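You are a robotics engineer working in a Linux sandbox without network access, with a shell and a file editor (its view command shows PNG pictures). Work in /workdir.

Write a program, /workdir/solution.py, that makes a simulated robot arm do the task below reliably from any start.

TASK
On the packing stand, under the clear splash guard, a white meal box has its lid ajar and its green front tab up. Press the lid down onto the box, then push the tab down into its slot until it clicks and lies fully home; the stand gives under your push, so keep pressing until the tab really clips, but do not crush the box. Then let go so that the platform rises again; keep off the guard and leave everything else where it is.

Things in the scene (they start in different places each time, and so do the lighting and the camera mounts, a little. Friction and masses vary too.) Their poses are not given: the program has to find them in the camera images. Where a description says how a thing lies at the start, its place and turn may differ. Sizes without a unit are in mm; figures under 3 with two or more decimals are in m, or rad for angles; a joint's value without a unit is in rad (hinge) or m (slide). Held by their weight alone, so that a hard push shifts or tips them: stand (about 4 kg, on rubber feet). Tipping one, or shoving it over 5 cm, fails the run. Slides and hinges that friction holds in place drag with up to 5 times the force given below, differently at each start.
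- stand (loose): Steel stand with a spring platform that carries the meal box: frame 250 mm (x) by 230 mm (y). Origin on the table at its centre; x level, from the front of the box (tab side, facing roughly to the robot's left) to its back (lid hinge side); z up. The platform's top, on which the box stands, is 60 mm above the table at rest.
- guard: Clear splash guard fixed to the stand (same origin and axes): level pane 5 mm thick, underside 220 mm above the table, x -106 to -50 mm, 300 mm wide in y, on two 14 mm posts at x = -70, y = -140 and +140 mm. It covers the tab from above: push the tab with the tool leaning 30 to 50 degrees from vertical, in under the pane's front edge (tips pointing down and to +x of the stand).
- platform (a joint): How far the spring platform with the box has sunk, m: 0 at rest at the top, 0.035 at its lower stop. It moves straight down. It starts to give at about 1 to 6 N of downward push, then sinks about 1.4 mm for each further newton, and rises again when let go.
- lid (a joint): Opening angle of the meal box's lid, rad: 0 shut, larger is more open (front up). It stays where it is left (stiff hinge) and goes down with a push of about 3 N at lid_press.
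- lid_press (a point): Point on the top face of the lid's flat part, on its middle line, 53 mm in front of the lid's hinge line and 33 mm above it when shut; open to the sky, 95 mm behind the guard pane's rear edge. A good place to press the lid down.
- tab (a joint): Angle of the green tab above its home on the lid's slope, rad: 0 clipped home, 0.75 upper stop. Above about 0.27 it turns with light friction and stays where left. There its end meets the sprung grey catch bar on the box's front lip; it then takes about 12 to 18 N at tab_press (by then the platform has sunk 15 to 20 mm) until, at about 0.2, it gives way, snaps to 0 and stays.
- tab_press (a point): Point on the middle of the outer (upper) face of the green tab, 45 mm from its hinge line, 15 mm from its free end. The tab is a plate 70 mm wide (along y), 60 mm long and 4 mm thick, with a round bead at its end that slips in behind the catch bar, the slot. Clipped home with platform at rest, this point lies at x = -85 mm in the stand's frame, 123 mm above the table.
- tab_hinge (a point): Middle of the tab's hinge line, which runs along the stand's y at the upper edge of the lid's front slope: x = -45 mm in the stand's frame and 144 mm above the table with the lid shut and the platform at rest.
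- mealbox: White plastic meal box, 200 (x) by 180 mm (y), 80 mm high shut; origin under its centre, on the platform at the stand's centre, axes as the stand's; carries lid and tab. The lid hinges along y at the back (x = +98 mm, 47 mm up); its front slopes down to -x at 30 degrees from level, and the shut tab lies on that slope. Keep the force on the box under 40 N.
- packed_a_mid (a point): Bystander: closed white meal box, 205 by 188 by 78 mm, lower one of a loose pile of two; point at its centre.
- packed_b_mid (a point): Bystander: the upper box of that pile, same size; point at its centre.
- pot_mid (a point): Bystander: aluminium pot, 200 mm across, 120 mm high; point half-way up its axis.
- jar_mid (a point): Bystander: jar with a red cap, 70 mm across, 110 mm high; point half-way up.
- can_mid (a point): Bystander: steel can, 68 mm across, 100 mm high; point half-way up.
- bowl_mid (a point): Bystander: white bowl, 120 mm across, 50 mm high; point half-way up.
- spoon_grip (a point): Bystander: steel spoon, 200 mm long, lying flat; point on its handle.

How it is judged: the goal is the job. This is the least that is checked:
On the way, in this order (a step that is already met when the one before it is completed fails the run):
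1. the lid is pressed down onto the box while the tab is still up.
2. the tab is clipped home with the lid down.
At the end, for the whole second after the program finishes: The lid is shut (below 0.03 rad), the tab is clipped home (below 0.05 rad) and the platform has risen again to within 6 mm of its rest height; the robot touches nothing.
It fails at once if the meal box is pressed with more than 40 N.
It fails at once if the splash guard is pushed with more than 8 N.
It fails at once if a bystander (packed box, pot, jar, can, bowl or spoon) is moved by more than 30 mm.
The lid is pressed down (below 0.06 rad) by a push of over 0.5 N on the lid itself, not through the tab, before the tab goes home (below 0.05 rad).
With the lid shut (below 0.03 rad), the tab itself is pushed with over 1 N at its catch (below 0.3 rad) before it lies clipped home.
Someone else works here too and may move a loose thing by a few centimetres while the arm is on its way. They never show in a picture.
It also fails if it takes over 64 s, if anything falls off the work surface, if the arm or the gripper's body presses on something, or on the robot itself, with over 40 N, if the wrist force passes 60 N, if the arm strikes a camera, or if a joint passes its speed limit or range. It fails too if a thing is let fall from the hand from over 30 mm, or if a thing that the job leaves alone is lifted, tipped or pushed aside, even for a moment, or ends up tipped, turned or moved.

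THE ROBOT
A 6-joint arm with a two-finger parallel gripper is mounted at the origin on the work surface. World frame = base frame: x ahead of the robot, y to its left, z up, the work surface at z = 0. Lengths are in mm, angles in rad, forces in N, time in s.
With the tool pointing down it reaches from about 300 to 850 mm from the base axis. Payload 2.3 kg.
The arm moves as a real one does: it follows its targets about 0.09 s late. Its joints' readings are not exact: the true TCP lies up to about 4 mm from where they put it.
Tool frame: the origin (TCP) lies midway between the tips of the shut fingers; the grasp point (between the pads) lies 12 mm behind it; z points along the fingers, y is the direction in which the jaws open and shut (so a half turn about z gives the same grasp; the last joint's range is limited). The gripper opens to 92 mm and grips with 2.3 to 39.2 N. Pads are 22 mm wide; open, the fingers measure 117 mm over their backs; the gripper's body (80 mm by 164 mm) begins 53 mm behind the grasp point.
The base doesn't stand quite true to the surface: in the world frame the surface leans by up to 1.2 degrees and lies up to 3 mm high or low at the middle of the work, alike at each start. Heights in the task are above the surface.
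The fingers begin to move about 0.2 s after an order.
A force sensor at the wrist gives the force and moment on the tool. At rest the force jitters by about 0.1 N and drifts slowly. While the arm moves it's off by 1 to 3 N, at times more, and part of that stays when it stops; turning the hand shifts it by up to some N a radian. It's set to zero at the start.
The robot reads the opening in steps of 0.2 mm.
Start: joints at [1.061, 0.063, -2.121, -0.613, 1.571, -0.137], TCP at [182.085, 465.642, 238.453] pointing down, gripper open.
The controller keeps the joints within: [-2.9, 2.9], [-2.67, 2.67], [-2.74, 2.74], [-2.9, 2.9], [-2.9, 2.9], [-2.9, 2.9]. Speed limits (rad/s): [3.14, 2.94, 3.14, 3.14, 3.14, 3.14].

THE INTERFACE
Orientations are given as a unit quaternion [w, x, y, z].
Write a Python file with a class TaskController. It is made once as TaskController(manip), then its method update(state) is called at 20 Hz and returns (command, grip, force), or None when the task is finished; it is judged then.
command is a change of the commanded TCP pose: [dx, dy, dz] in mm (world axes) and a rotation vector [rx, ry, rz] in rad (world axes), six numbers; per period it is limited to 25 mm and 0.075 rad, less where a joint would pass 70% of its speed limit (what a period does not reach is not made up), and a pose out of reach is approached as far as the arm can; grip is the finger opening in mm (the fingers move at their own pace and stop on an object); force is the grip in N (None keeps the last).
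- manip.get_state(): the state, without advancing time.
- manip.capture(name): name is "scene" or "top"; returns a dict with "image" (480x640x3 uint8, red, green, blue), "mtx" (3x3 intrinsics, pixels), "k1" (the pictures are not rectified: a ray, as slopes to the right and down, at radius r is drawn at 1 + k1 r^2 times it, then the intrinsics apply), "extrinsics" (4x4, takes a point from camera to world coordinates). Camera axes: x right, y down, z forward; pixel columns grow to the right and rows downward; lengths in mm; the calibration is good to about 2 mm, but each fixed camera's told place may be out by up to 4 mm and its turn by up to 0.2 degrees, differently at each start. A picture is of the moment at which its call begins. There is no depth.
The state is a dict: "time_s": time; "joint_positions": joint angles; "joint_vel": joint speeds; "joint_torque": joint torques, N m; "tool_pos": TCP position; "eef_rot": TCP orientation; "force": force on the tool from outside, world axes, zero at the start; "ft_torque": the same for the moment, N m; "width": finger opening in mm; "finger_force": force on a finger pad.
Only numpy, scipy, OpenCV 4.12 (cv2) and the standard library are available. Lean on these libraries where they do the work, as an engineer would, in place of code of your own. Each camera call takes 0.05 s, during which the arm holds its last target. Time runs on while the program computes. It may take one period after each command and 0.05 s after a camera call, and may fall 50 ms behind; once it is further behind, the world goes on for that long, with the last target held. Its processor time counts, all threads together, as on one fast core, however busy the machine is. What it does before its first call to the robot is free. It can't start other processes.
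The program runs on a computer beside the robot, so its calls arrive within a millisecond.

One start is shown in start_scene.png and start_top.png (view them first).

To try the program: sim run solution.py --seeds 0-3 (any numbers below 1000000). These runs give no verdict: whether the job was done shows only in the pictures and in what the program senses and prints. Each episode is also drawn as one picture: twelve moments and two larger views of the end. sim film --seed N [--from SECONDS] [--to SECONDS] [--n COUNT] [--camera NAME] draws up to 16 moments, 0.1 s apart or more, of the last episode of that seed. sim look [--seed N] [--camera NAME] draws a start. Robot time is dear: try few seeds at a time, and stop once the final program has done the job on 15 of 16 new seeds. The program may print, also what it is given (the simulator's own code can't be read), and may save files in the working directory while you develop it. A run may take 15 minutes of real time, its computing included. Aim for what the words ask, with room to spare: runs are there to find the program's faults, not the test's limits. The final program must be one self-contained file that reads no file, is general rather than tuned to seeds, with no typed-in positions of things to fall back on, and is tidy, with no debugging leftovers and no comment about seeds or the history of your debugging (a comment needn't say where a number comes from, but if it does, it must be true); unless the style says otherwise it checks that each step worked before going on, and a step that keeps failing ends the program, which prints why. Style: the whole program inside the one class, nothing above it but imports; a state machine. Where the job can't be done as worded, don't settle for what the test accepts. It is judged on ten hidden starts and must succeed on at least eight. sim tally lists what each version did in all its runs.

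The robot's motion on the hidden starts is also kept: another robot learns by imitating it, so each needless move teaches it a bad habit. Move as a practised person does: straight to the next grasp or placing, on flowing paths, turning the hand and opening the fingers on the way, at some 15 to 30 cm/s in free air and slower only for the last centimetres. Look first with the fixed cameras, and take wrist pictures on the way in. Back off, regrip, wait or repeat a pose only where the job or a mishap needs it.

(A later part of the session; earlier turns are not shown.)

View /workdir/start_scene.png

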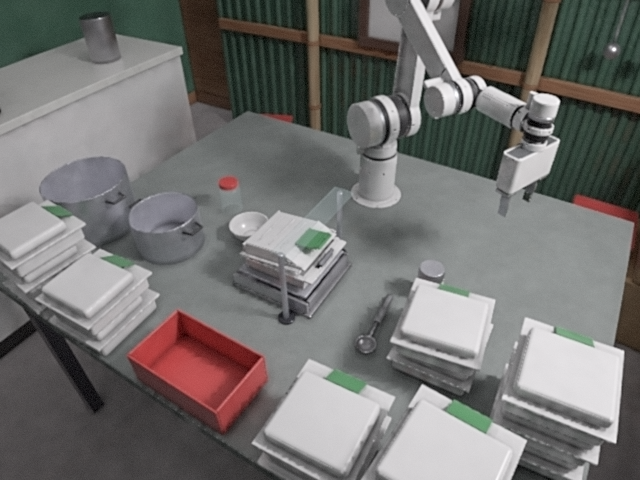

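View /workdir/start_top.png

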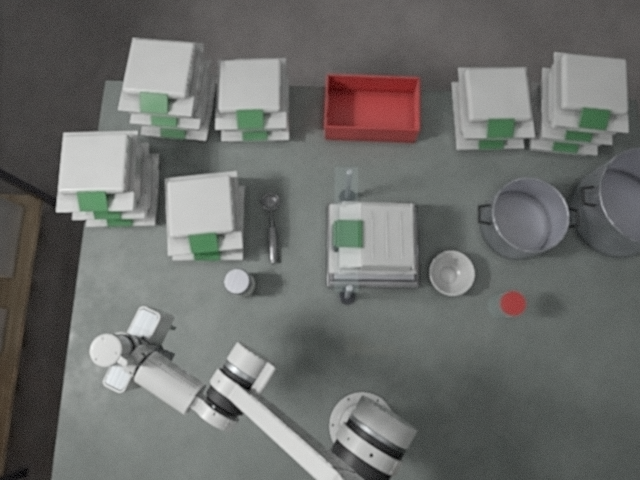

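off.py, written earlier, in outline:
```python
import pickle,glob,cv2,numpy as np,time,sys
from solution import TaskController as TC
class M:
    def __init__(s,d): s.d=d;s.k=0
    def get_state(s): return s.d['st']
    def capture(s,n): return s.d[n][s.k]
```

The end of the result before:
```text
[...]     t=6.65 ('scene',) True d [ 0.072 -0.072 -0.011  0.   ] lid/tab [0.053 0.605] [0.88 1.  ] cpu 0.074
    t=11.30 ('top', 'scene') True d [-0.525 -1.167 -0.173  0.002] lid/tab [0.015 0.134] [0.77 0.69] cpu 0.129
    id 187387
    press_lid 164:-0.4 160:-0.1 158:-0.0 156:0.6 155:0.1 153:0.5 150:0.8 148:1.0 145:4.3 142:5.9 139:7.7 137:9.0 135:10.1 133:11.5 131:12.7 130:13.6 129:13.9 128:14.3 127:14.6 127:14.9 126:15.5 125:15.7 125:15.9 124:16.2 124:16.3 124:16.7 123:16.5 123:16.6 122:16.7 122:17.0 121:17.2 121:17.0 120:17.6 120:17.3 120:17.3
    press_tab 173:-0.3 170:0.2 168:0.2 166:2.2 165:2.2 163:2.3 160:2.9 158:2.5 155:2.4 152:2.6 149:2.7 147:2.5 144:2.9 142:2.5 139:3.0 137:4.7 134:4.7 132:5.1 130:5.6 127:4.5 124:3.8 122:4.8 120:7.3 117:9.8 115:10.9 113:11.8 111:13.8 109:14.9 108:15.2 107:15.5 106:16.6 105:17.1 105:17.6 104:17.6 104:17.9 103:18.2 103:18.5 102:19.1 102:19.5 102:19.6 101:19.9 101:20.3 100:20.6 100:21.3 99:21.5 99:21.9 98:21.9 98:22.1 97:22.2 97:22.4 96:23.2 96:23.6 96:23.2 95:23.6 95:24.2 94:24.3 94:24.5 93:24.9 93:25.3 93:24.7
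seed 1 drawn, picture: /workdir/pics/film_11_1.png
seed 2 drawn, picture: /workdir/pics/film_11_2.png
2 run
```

```bash
cd /workdir; cat > lg.py <<'E'
import pickle,sys,numpy as np,cv2
from off import *
for h in sys.argv[1:]:
    log,views,ev=pickle.load(open(f'logs/{h}.pkl','rb'));f=ev[0][1];c,s=np.cos(f[3]),np.sin(f[3])
    for i,l in enumerate(log):
        if l[0].startswith('press') or l[0]=='let_go' or log[i-6][0]=='press_lid':
            F=l[4];print(l[0],'%.2f'%l[1],l[2][[0,2]].round(1),l[3].round(1),np.round([c*F[0]+s*F[1],-s*F[0]+c*F[1],F[2]],1))
E
python3 lg.py 191330 187387
cat > ov.py <<'E'
import pickle,sys
from off import *
rows=[]
for h in sys.argv[1:]:
    log,views,ev=pickle.load(open(f'logs/{h}.pkl','rb'));t=TC(M(pickle.load(open('data/c0_187387.pkl','rb'))))
    r=[overlay(t,v,next(f for n,f in ev if n>i)) for i,v in enumerate(views)][-4:]
    rows.append(cv2.resize(np.hstack(r),None,fx=.83,fy=.83,interpolation=cv2.INTER_AREA))
cv2.imwrite('z.png',np.vstack(rows))
E
python3 ov.py 191330 187387
```

View /workdir/z.png

View /workdir/pics/film_11_2.png

```text
press_lid 3.15 [ 49.  155.2] [ 49.4  -1.3 162.9] [-1.  -0.1 -0.1]
press_lid 3.20 [ 49.  152.7] [ 49.4  -1.  158.9] [-0.8  0.1 -0.7]
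press_lid 3.25 [ 49.  150.2] [ 49.5  -0.6 156.5] [-1.1  0.1 -0.8]
press_lid 3.30 [ 49.  147.7] [ 49.5   0.1 155. ] [-0.6 -0.9 -0. ]
press_lid 3.35 [ 49.  145.2] [ 49.6   0.6 153.6] [-0.4 -1.   0.1]
press_lid 3.40 [ 49.  142.7] [ 49.6   1.  151.7] [-0.5 -0.5  0.7]
press_lid 3.45 [ 49.  140.2] [ 49.6   1.  149.2] [-1.1 -0.5  0.6]
press_lid 3.50 [ 49.  138.1] [ 49.6   1.1 146.7] [-2.2 -4.8  7.2]
press_lid 3.55 [ 49.  136.1] [ 49.5   1.1 144.1] [-3.6 -5.   8.2]
press_lid 3.60 [ 49.  134.3] [ 49.1   1.1 141.6] [-4.7 -5.7  8.8]
press_lid 3.65 [ 49.  132.7] [ 48.7   1.1 139.5] [-6.3 -6.9  9.8]
press_lid 3.70 [ 49.  131.2] [ 48.2   1.1 137.6] [-7.5 -7.6 10.4]
press_lid 3.75 [ 49.  129.8] [ 47.8   1.1 135.9] [-9.2 -7.2 11.3]
press_lid 3.80 [ 49.  128.7] [ 47.4   1.2 134.4] [-10.1  -7.7  12.1]
press_lid 3.85 [ 49.  127.5] [ 47.1   1.2 133.1] [-11.   -8.2  12.2]
press_lid 3.90 [ 49.  126.7] [ 46.9   1.3 132. ] [-11.2  -8.9  13.6]
press_lid 3.95 [ 49.  125.8] [ 46.7   1.3 130.9] [-11.2  -9.4  13.6]
press_lid 4.00 [ 49. 125.] [ 46.6   1.3 129.9] [-11.6  -9.2  13.9]
press_lid 4.05 [ 49.  124.4] [ 46.6   1.4 129.1] [-11.8 -10.5  14.8]
press_lid 4.10 [ 49.  123.8] [ 46.6   1.4 128.3] [-11.6 -10.9  14.8]
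press_lid 4.15 [ 49.  123.3] [ 46.6   1.4 127.6] [-11.4 -10.9  15.8]
press_lid 4.20 [ 49.  122.8] [ 46.6   1.4 127. ] [-11.3 -11.6  16.1]
press_lid 4.25 [ 49.  122.3] [ 46.6   1.4 126.5] [-11.3 -11.9  16.3]
press_lid 4.30 [ 49.  121.8] [ 46.6   1.4 126. ] [-11.8 -12.5  16.9]
press_lid 4.35 [ 49.  121.3] [ 46.6   1.4 125.6] [-12.  -13.1  17.3]
press_lid 4.40 [ 49.  120.8] [ 46.6   1.4 125.1] [-11.8 -13.4  17.6]
press_lid 4.45 [ 49.  120.3] [ 46.6   1.4 124.7] [-11.6 -13.7  17.7]
reach_tab 4.50 [ 48.9 121.7] [ 46.6   1.4 124.2] [-11.8 -13.6  18.5]
reach_tab 4.55 [ 48.8 123.3] [ 46.6   1.4 123.7] [-11.9 -12.9  18.1]
reach_tab 4.60 [ 48.5 127.1] [ 46.5   1.4 123.7] [-11.2 -12.6  18. ]
reach_tab 4.65 [ 48.1 132.3] [ 46.5   1.3 124.3] [-9.4 -7.5 17.2]
reach_tab 4.70 [ 47.6 139. ] [ 46.5   1.2 126.1] [-8.3 -2.6 14.6]
reach_tab 4.75 [ 47.1 147.2] [ 46.5   1.1 129.6] [-8.1  0.6 12.4]
press_tab 6.90 [-93.3 167.4] [-97.8  -1.9 173.5] [-0.4 -0.3 -0.9]
press_tab 6.95 [-92.2 164.9] [-95.1  -1.7 170.4] [-1.  -1.1 -0. ]
press_tab 7.00 [-91.2 162.4] [-93.6  -1.4 167.9] [-0.6 -0.4 -0.3]
press_tab 7.05 [-90.1 159.9] [-92.9  -0.8 166.1] [-0.6  0.1 -0.7]
press_tab 7.10 [-89.1 157.4] [-92.3  -0.  164.3] [-1.  -0.8  0. ]
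press_tab 7.15 [-88.  154.9] [-91.6   0.4 162.2] [-1.6 -0.5  0.1]
press_tab 7.20 [-87.  152.4] [-90.6   0.5 159.8] [-0.9 -0.9 -0.3]
press_tab 7.25 [-85.9 149.9] [-89.5   0.3 157.1] [-1.9 -1.2  1.4]
press_tab 7.30 [-84.8 147.4] [-88.7   0.4 154.7] [-4.1 -1.1  2.6]
press_tab 7.35 [-83.8 144.9] [-87.8   0.5 152.4] [-4.5 -1.4  3.3]
press_tab 7.40 [-83.4 142.4] [-86.8   0.6 150. ] [-4.9 -0.5  3. ]
press_tab 7.45 [-83.4 139.9] [-85.7   0.5 147.5] [-5.6 -0.3  3.2]
press_tab 7.50 [-83.4 137.4] [-84.7   0.4 144.8] [-5.6  0.2  3.2]
press_tab 7.55 [-83.4 135. ] [-84.2   0.4 142.3] [-7.8 -1.3  6.9]
press_tab 7.60 [-83.4 132.6] [-84.2   0.6 140. ] [-7.5 -2.7  7.5]
press_tab 7.65 [-83.4 130.6] [-84.2   0.7 137.8] [-6.1 -4.2  9.1]
press_tab 7.70 [-83.4 128.9] [-84.2   0.9 135.6] [-6.4 -5.1 10.5]
press_tab 7.75 [-83.4 127.6] [-84.2   0.9 133.5] [-5.9 -5.8 12.3]
press_tab 7.80 [-83.4 126.4] [-84.2   1.  131.7] [-6.4 -6.7 13.3]
press_tab 7.85 [-83.4 125.2] [-84.1   1.  130.1] [-6.3 -7.1 13.3]
press_tab 7.90 [-83.4 124.2] [-84.1   1.  128.9] [-5.4 -7.5 14.1]
press_tab 7.95 [-83.4 123.3] [-84.    1.1 127.9] [-4.  -7.5 14.7]
press_tab 8.00 [-83.4 122.4] [-83.9   1.1 126.9] [-2.7 -7.9 14.7]
press_tab 8.05 [-83.4 121.1] [-83.5   1.  126. ] [-0.1 -7.7 12.7]
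press_tab 8.10 [-83.4 119.9] [-83.    0.9 124.6] [-0.8 -0.8  2.2]
press_tab 8.15 [-83.4 118.9] [-83.    1.3 123.8] [-1.7 -4.2  8.3]
press_tab 8.20 [-83.4 118.1] [-83.    1.3 122.7] [-2.5 -3.9 10.2]
press_tab 8.25 [-83.4 117.9] [-83.    1.3 121.5] [-2.1 -5.  11.4]
let_go 8.30 [-83.4 118.6] [-83.    1.3 120.6] [-2.  -4.9 12.3]
let_go 8.35 [-83.5 120.7] [-83.    1.3 119.9] [-2.  -4.6 12.1]
let_go 8.40 [-84.1 124.2] [-83.    1.3 119.8] [-2.1 -4.2 12.3]
let_go 8.45 [-85.4 129. ] [-83.    1.2 120.2] [-3.3 -2.7 11.2]
let_go 8.50 [-87.7 134.9] [-82.8   0.7 121.6] [-5.4  1.3  9.3]
let_go 8.55 [-91.1 141.9] [-83.    0.5 124.8] [-2.   2.6  7.3]
let_go 8.60 [-95.7 149.8] [-83.8   0.2 129.3] [-0.8  1.1  3.2]
let_go 8.65 [-101.5  158.7] [-86.1  -1.2 134. ] [-0.5 -0.8 -1. ]
let_go 8.70 [-108.4  168.2] [-89.3  -1.8 140.6] [-0.2 -0.5 -1.3]
let_go 8.75 [-114.9  176.5] [-94.1  -2.1 148.5] [-0.5 -0.2 -0.7]
let_go 8.80 [-120.7  183.7] [-100.3   -1.9  157.7] [-0.  -0.4 -0.7]
let_go 8.85 [-125.7  189.6] [-107.2   -1.1  167.7] [-0.3 -0.3 -0. ]
let_go 8.90 [-129.9  194.4] [-114.2    0.   177.2] [-0.4 -1.1 -0.8]
let_go 8.95 [-133.1  198.2] [-120.4    0.9  185.2] [-1.4 -0.9 -0.2]
let_go 9.00 [-135.5  200.8] [-125.5    1.2  191.3] [-0.8 -0.5 -0.1]
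let_go 9.05 [-136.9  202.4] [-129.5    1.3  195.6] [-1.2  0.3 -0.1]
let_go 9.10 [-137.4  202.9] [-132.4    1.1  198.6] [-0.7 -0.7 -0.2]
press_lid 3.45 [ 50.  156.5] [ 50.2  -1.6 164. ] [-0.3 -0.7 -0.4]
press_lid 3.50 [ 50. 154.] [ 50.3  -1.4 160. ] [ 0.4 -0.2 -0.1]
press_lid 3.55 [ 50.  151.5] [ 50.3  -0.9 157.6] [ 0. -0. -0.]
press_lid 3.60 [ 50. 149.] [ 50.4  -0.2 156.1] [ 0.2 -0.1  0.6]
press_lid 3.65 [ 50.  146.5] [ 50.5   0.4 154.7] [ 0.5 -0.2  0.1]
press_lid 3.70 [ 50. 144.] [ 50.5   0.8 152.9] [ 0.4 -0.2  0.5]
press_lid 3.75 [ 50.  141.5] [ 50.5   0.9 150.5] [ 0.  -0.8  0.8]
press_lid 3.80 [ 50. 139.] [ 50.5   0.7 147.5] [-0.3 -0.2  1. ]
press_lid 3.85 [ 50.  136.5] [ 50.5   0.7 144.7] [-0.3 -2.   4.3]
press_lid 3.90 [ 50.  134.1] [ 50.5   0.7 142. ] [-0.3 -2.8  5.9]
press_lid 3.95 [ 50.  132.1] [ 50.5   0.7 139.4] [-0.7 -3.9  7.7]
press_lid 4.00 [ 50.  130.4] [ 50.5   0.7 136.9] [-1.1 -4.9  9. ]
press_lid 4.05 [ 50.  128.9] [ 50.5   0.7 134.7] [-0.4 -5.2 10.1]
press_lid 4.10 [ 50.  127.7] [ 50.5   0.7 132.8] [-0.6 -6.8 11.5]
press_lid 4.15 [ 50.  126.7] [ 50.5   0.7 131.2] [-0.9 -8.6 12.7]
press_lid 4.20 [ 50.  125.9] [ 50.4   0.8 129.9] [-1.5 -9.4 13.6]
press_lid 4.25 [ 50.  125.1] [ 50.3   0.8 128.8] [-2.5 -9.4 13.9]
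press_lid 4.30 [ 50.  124.5] [ 50.1   0.8 127.9] [-3.  -9.5 14.3]
press_lid 4.35 [ 50.  123.9] [ 49.9   0.8 127.2] [ -3.7 -10.1  14.6]
press_lid 4.40 [ 50.  123.3] [ 49.7   0.8 126.6] [ -4.2 -10.3  14.9]
press_lid 4.45 [ 50.  122.8] [ 49.5   0.8 126. ] [ -5.  -10.6  15.5]
press_lid 4.50 [ 50.  122.3] [ 49.4   0.8 125.4] [ -5.6 -11.2  15.7]
press_lid 4.55 [ 50.  121.8] [ 49.3   0.8 124.9] [ -5.5 -11.2  15.9]
press_lid 4.60 [ 50.  121.3] [ 49.2   0.8 124.5] [ -5.8 -11.5  16.2]
press_lid 4.65 [ 50.  120.8] [ 49.1   0.8 124. ] [ -5.8 -11.5  16.3]
press_lid 4.70 [ 50.  120.3] [ 48.9   0.8 123.5] [ -6.  -11.9  16.7]
press_lid 4.75 [ 50.  119.8] [ 48.8   0.8 123. ] [ -6.8 -12.1  16.5]
press_lid 4.80 [ 50.  119.3] [ 48.7   0.8 122.5] [ -7.2 -12.1  16.6]
press_lid 4.85 [ 50.  118.8] [ 48.6   0.8 122. ] [ -7.6 -12.2  16.7]
press_lid 4.90 [ 50.  118.3] [ 48.5   0.8 121.5] [ -7.7 -12.6  17. ]
press_lid 4.95 [ 50.  117.8] [ 48.4   0.8 121. ] [ -8.2 -13.   17.2]
press_lid 5.00 [ 50.  117.3] [ 48.2   0.8 120.5] [ -8.7 -13.2  17. ]
reach_tab 5.05 [ 49.9 118.7] [ 48.1   0.8 120. ] [ -9.  -13.6  17.6]
reach_tab 5.10 [ 49.8 120.3] [ 48.    0.7 119.5] [ -9.1 -12.2  17.3]
reach_tab 5.15 [ 49.4 123.9] [ 47.9   0.7 119.5] [ -8.5 -12.3  17.3]
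reach_tab 5.20 [ 49.  128.9] [ 47.9   0.6 120. ] [-7.9 -7.  15.8]
reach_tab 5.25 [ 48.4 135.4] [ 47.8   0.5 121.8] [-6.1 -2.1 14.1]
reach_tab 5.30 [ 47.8 143.3] [ 47.8   0.5 125.2] [-5.2 -0.2 10.7]
press_tab 7.50 [-93.3 167.4] [-97.8  -2.  173.3] [ 0.4  0.  -0.3]
press_tab 7.55 [-92.2 164.9] [-95.2  -1.8 170.2] [ 0.6 -0.2  0.2]
press_tab 7.60 [-91.2 162.4] [-93.7  -1.5 167.9] [ 0.3 -0.1  0.2]
press_tab 7.65 [-90.1 159.9] [-93.1  -0.8 166.1] [-0.6 -2.2  2.2]
press_tab 7.70 [-89.1 157.4] [-92.6  -0.  164.5] [-1.5 -1.8  2.2]
press_tab 7.75 [-88.  154.9] [-92.    0.5 162.6] [-2.1 -1.3  2.3]
press_tab 7.80 [-87.  152.4] [-91.1   0.7 160.3] [-2.6 -0.9  2.9]
press_tab 7.85 [-85.9 149.9] [-90.    0.7 157.7] [-2.3 -0.6  2.5]
press_tab 7.90 [-84.8 147.4] [-88.7   0.5 154.9] [-2.2 -0.6  2.4]
press_tab 7.95 [-83.8 144.9] [-87.5   0.4 152.1] [-2.8 -0.3  2.6]
press_tab 8.00 [-83.4 142.4] [-86.3   0.2 149.4] [-3.4  0.4  2.7]
press_tab 8.05 [-83.4 139.9] [-85.1   0.1 146.7] [-4.1  0.2  2.5]
press_tab 8.10 [-83.4 137.4] [-84.2   0.  144.1] [-3.3  1.   2.9]
press_tab 8.15 [-83.4 134.9] [-83.5   0.  141.6] [-1.3  0.8  2.5]
press_tab 8.20 [-83.4 132.4] [-83.1   0.1 139.2] [0.2 0.1 3. ]
press_tab 8.25 [-83.4 129.9] [-82.9   0.2 136.8] [ 0.9 -1.4  4.7]
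press_tab 8.30 [-83.4 127.4] [-82.8   0.3 134.3] [ 0.9 -2.   4.7]
press_tab 8.35 [-83.4 124.9] [-82.8   0.4 131.9] [ 1.6 -1.1  5.1]
press_tab 8.40 [-83.4 122.4] [-82.9   0.5 129.5] [-0.7 -1.3  5.6]
press_tab 8.45 [-83.4 119.9] [-83.1   0.5 127. ] [-1.3 -0.8  4.5]
press_tab 8.50 [-83.4 117.4] [-83.3   0.4 124.3] [-3.8 -0.9  3.8]
press_tab 8.55 [-83.4 114.9] [-83.3   0.6 122. ] [-3.1 -2.8  4.8]
press_tab 8.60 [-83.4 112.4] [-83.3   0.6 119.6] [-3.2 -2.9  7.3]
press_tab 8.65 [-83.4 110.4] [-83.3   0.7 117.3] [-2.8 -4.1  9.8]
press_tab 8.70 [-83.4 108.7] [-83.3   0.7 115. ] [-2.9 -5.3 10.9]
press_tab 8.75 [-83.4 107.1] [-83.3   0.8 112.8] [-3.2 -5.6 11.8]
press_tab 8.80 [-83.4 105.9] [-83.3   0.8 110.9] [-2.9 -6.3 13.8]
press_tab 8.85 [-83.4 105. ] [-83.3   0.9 109.3] [-3.3 -7.6 14.9]
press_tab 8.90 [-83.4 104.1] [-83.3   0.9 108. ] [-3.5 -7.7 15.2]
press_tab 8.95 [-83.4 103.2] [-83.3   1.  106.9] [-3.3 -8.6 15.5]
press_tab 9.00 [-83.4 102.6] [-83.3   1.  106.1] [-3.1 -9.3 16.6]
press_tab 9.05 [-83.4 102.1] [-83.3   1.1 105.4] [-2.7 -9.6 17.1]
press_tab 9.10 [-83.4 101.6] [-83.3   1.1 104.8] [ -3.  -10.   17.6]
press_tab 9.15 [-83.4 101.1] [-83.3   1.1 104.2] [-2.4 -9.9 17.6]
press_tab 9.20 [-83.4 100.6] [-83.3   1.1 103.8] [ -2.7 -10.6  17.9]
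press_tab 9.25 [-83.4 100.1] [-83.3   1.2 103.3] [ -2.7 -10.5  18.2]
press_tab 9.30 [-83.4  99.6] [-83.3   1.2 102.9] [ -2.4 -11.   18.5]
press_tab 9.35 [-83.4  99.1] [-83.3   1.2 102.5] [ -2.9 -11.   19.1]
press_tab 9.40 [-83.4  98.6] [-83.3   1.2 102. ] [ -2.8 -11.6  19.5]
press_tab 9.45 [-83.4  98.1] [-83.3   1.2 101.6] [ -2.6 -11.8  19.6]
press_tab 9.50 [-83.4  97.6] [-83.3   1.3 101.1] [ -2.5 -11.8  19.9]
press_tab 9.55 [-83.4  97.1] [-83.3   1.3 100.6] [ -2.5 -12.3  20.3]
press_tab 9.60 [-83.4  96.6] [-83.3   1.3 100.2] [ -2.3 -12.3  20.6]
press_tab 9.65 [-83.4  96.1] [-83.3   1.3  99.7] [ -2.4 -12.4  21.3]
press_tab 9.70 [-83.4  95.6] [-83.3   1.3  99.2] [ -2.6 -12.7  21.5]
press_tab 9.75 [-83.4  95.1] [-83.2   1.3  98.8] [ -2.6 -12.9  21.9]
press_tab 9.80 [-83.4  94.6] [-83.2   1.4  98.3] [ -2.5 -13.2  21.9]
press_tab 9.85 [-83.4  94.1] [-83.2   1.4  97.8] [ -2.6 -13.5  22.1]
press_tab 9.90 [-83.4  93.6] [-83.2   1.4  97.4] [ -2.5 -13.7  22.2]
press_tab 9.95 [-83.4  93.1] [-83.2   1.4  96.9] [ -2.6 -14.   22.4]
press_tab 10.00 [-83.4  92.6] [-83.2   1.4  96.4] [ -2.5 -14.2  23.2]
press_tab 10.05 [-83.4  92.1] [-83.2   1.4  96. ] [ -2.5 -14.2  23.6]
press_tab 10.10 [-83.4  91.6] [-83.2   1.4  95.5] [ -2.6 -14.4  23.2]
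press_tab 10.15 [-83.4  91.1] [-83.2   1.5  95. ] [ -2.4 -14.6  23.6]
press_tab 10.20 [-83.4  90.6] [-83.2   1.5  94.6] [ -2.3 -14.9  24.2]
press_tab 10.25 [-83.4  90.1] [-83.2   1.5  94.1] [ -2.  -15.   24.3]
press_tab 10.30 [-83.4  89.6] [-83.2   1.5  93.6] [ -2.4 -15.   24.5]
let_go 10.35 [-83.4  90.3] [-83.2   1.5  93.2] [ -2.5 -15.7  24.9]
let_go 10.40 [-83.4  92.4] [-83.2   1.5  92.7] [ -2.6 -15.8  25.3]
let_go 10.45 [-83.6  96. ] [-83.2   1.5  92.5] [ -2.2 -15.   24.7]
let_go 10.50 [-84. 101.] [-83.2   1.4  93. ] [ -2.8 -14.1  24.3]
let_go 10.55 [-84.8 107.3] [-83.1   0.9  94.4] [-4.7 -8.6 21.9]
let_go 10.60 [-86.3 115. ] [-83.2   0.7  97.7] [-2.9 -6.  19.4]
let_go 10.65 [-88.7 123.9] [-83.3   0.5 102.7] [-0.9 -3.3 15.6]
let_go 10.70 [-92.2 134. ] [-83.7   0.3 109.1] [ 2.5 -0.7 11.4]
let_go 10.75 [-97.1 145. ] [-84.9  -0.1 116.6] [1.8 1.8 5.7]
let_go 10.80 [-103.2  156.7] [-87.6  -1.1 124.6] [ 0.9 -0.2  0.5]
let_go 10.85 [-109.5  167. ] [-91.3  -2.1 133.9] [ 1.1 -0.5 -0.3]
let_go 10.90 [-115.5  175.8] [-96.3  -2.3 144.7] [ 0.6 -0.2  0.9]
let_go 10.95 [-121.   183.3] [-102.7   -1.8  156.5] [0.6 0.  0.3]
let_go 11.00 [-125.8  189.4] [-109.4   -0.7  168. ] [ 0.  -0.2  0.2]
let_go 11.05 [-129.9  194.3] [-115.9    0.4  177.9] [-0.8 -0.3  1.6]
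let_go 11.10 [-133.1  198.1] [-121.6    0.9  185.7] [-0.  -1.2  0.6]
let_go 11.15 [-135.5  200.8] [-126.4    1.   191.4] [-0.6 -0.4  0. ]
let_go 11.20 [-136.9  202.4] [-130.2    0.9  195.4] [-0.5 -0.2  0.8]
let_go 11.25 [-137.4  202.9] [-133.2    0.8  198.3] [-0.1 -0.9  0.1]
```

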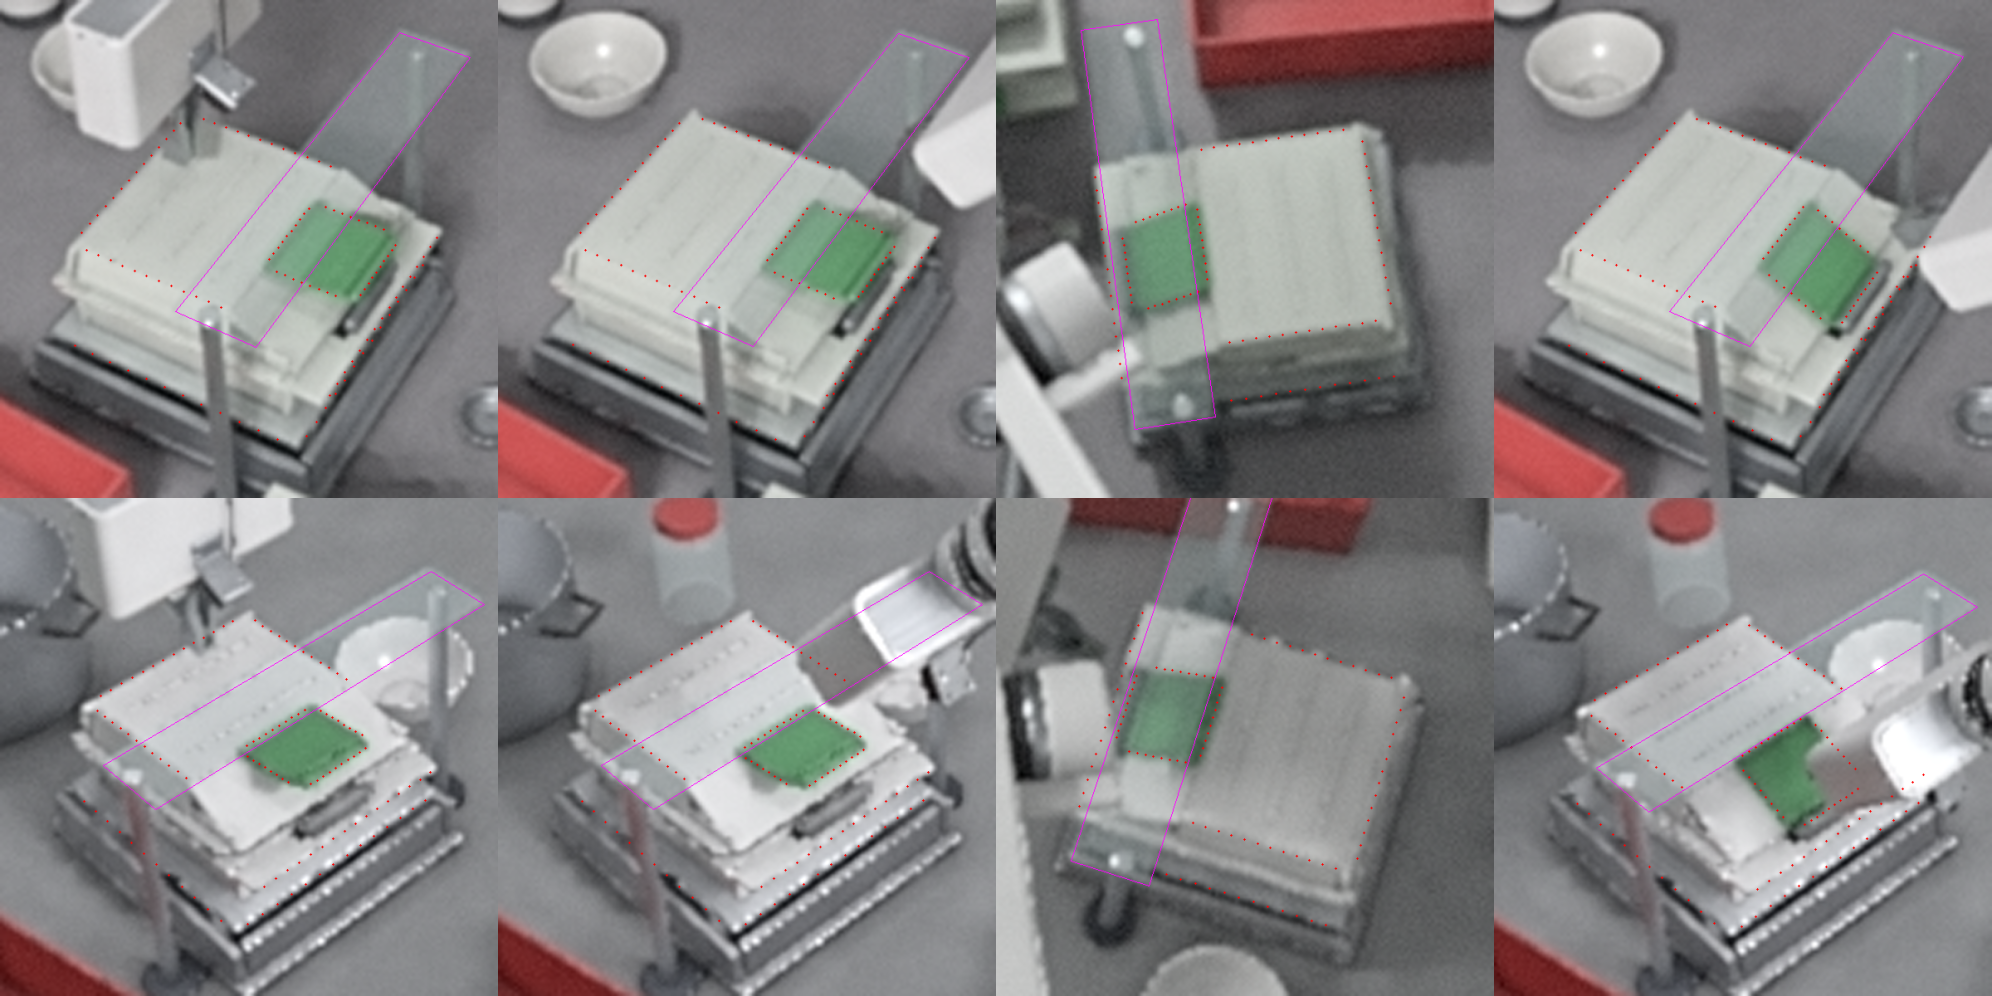

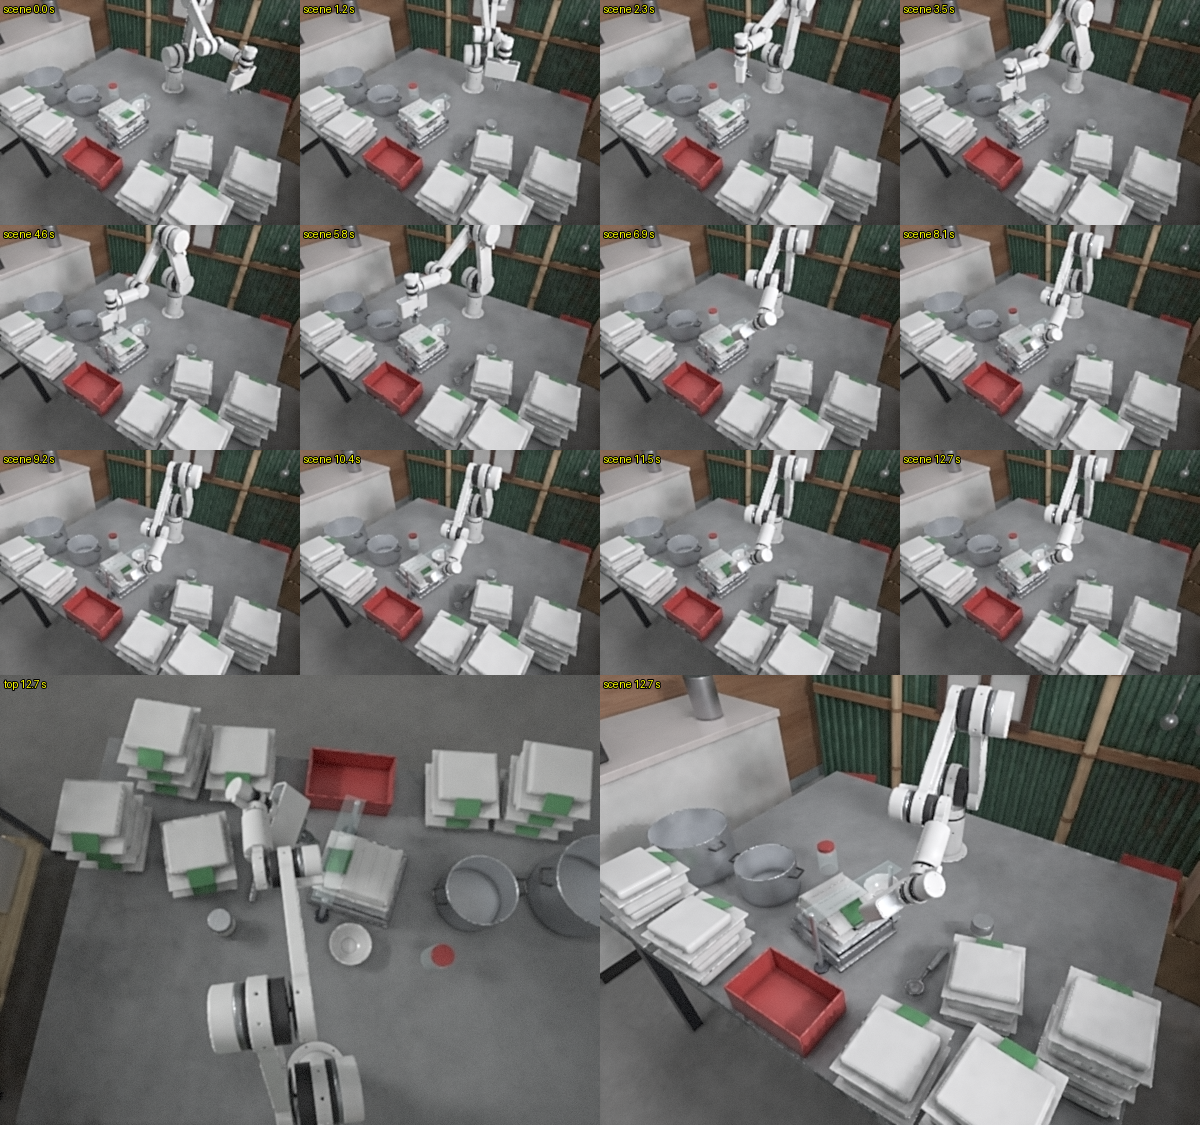

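```bash
cd /workdir; cat > zz.py <<'E'
import pickle,sys
from off import *
rows=[]
for h in sys.argv[1:]:
    log,views,ev=pickle.load(open(f'logs/{h}.pkl','rb'));t=TC(M(pickle.load(open('data/c0_187387.pkl','rb'))));r=[]
    for v in [views[3]]+views[-2:]:
        u,w=t.project(v,ev[-1][1],0,np.array([-80,0,125.])).astype(int)
        r.append(cv2.resize(v['image'][w-40:w+40,u-40:u+40,::-1],None,fx=8,fy=8,interpolation=cv2.INTER_CUBIC))
    rows.append(np.hstack(r))
cv2.imwrite('z.png',np.vstack(rows))
E
python3 zz.py 191330 187387; sim film --seed 2 --from 7.6 --to 10.6 --n 16 --camera scene
```

View /workdir/z.png

```text
picture: /workdir/pics/part_0_2.png
```

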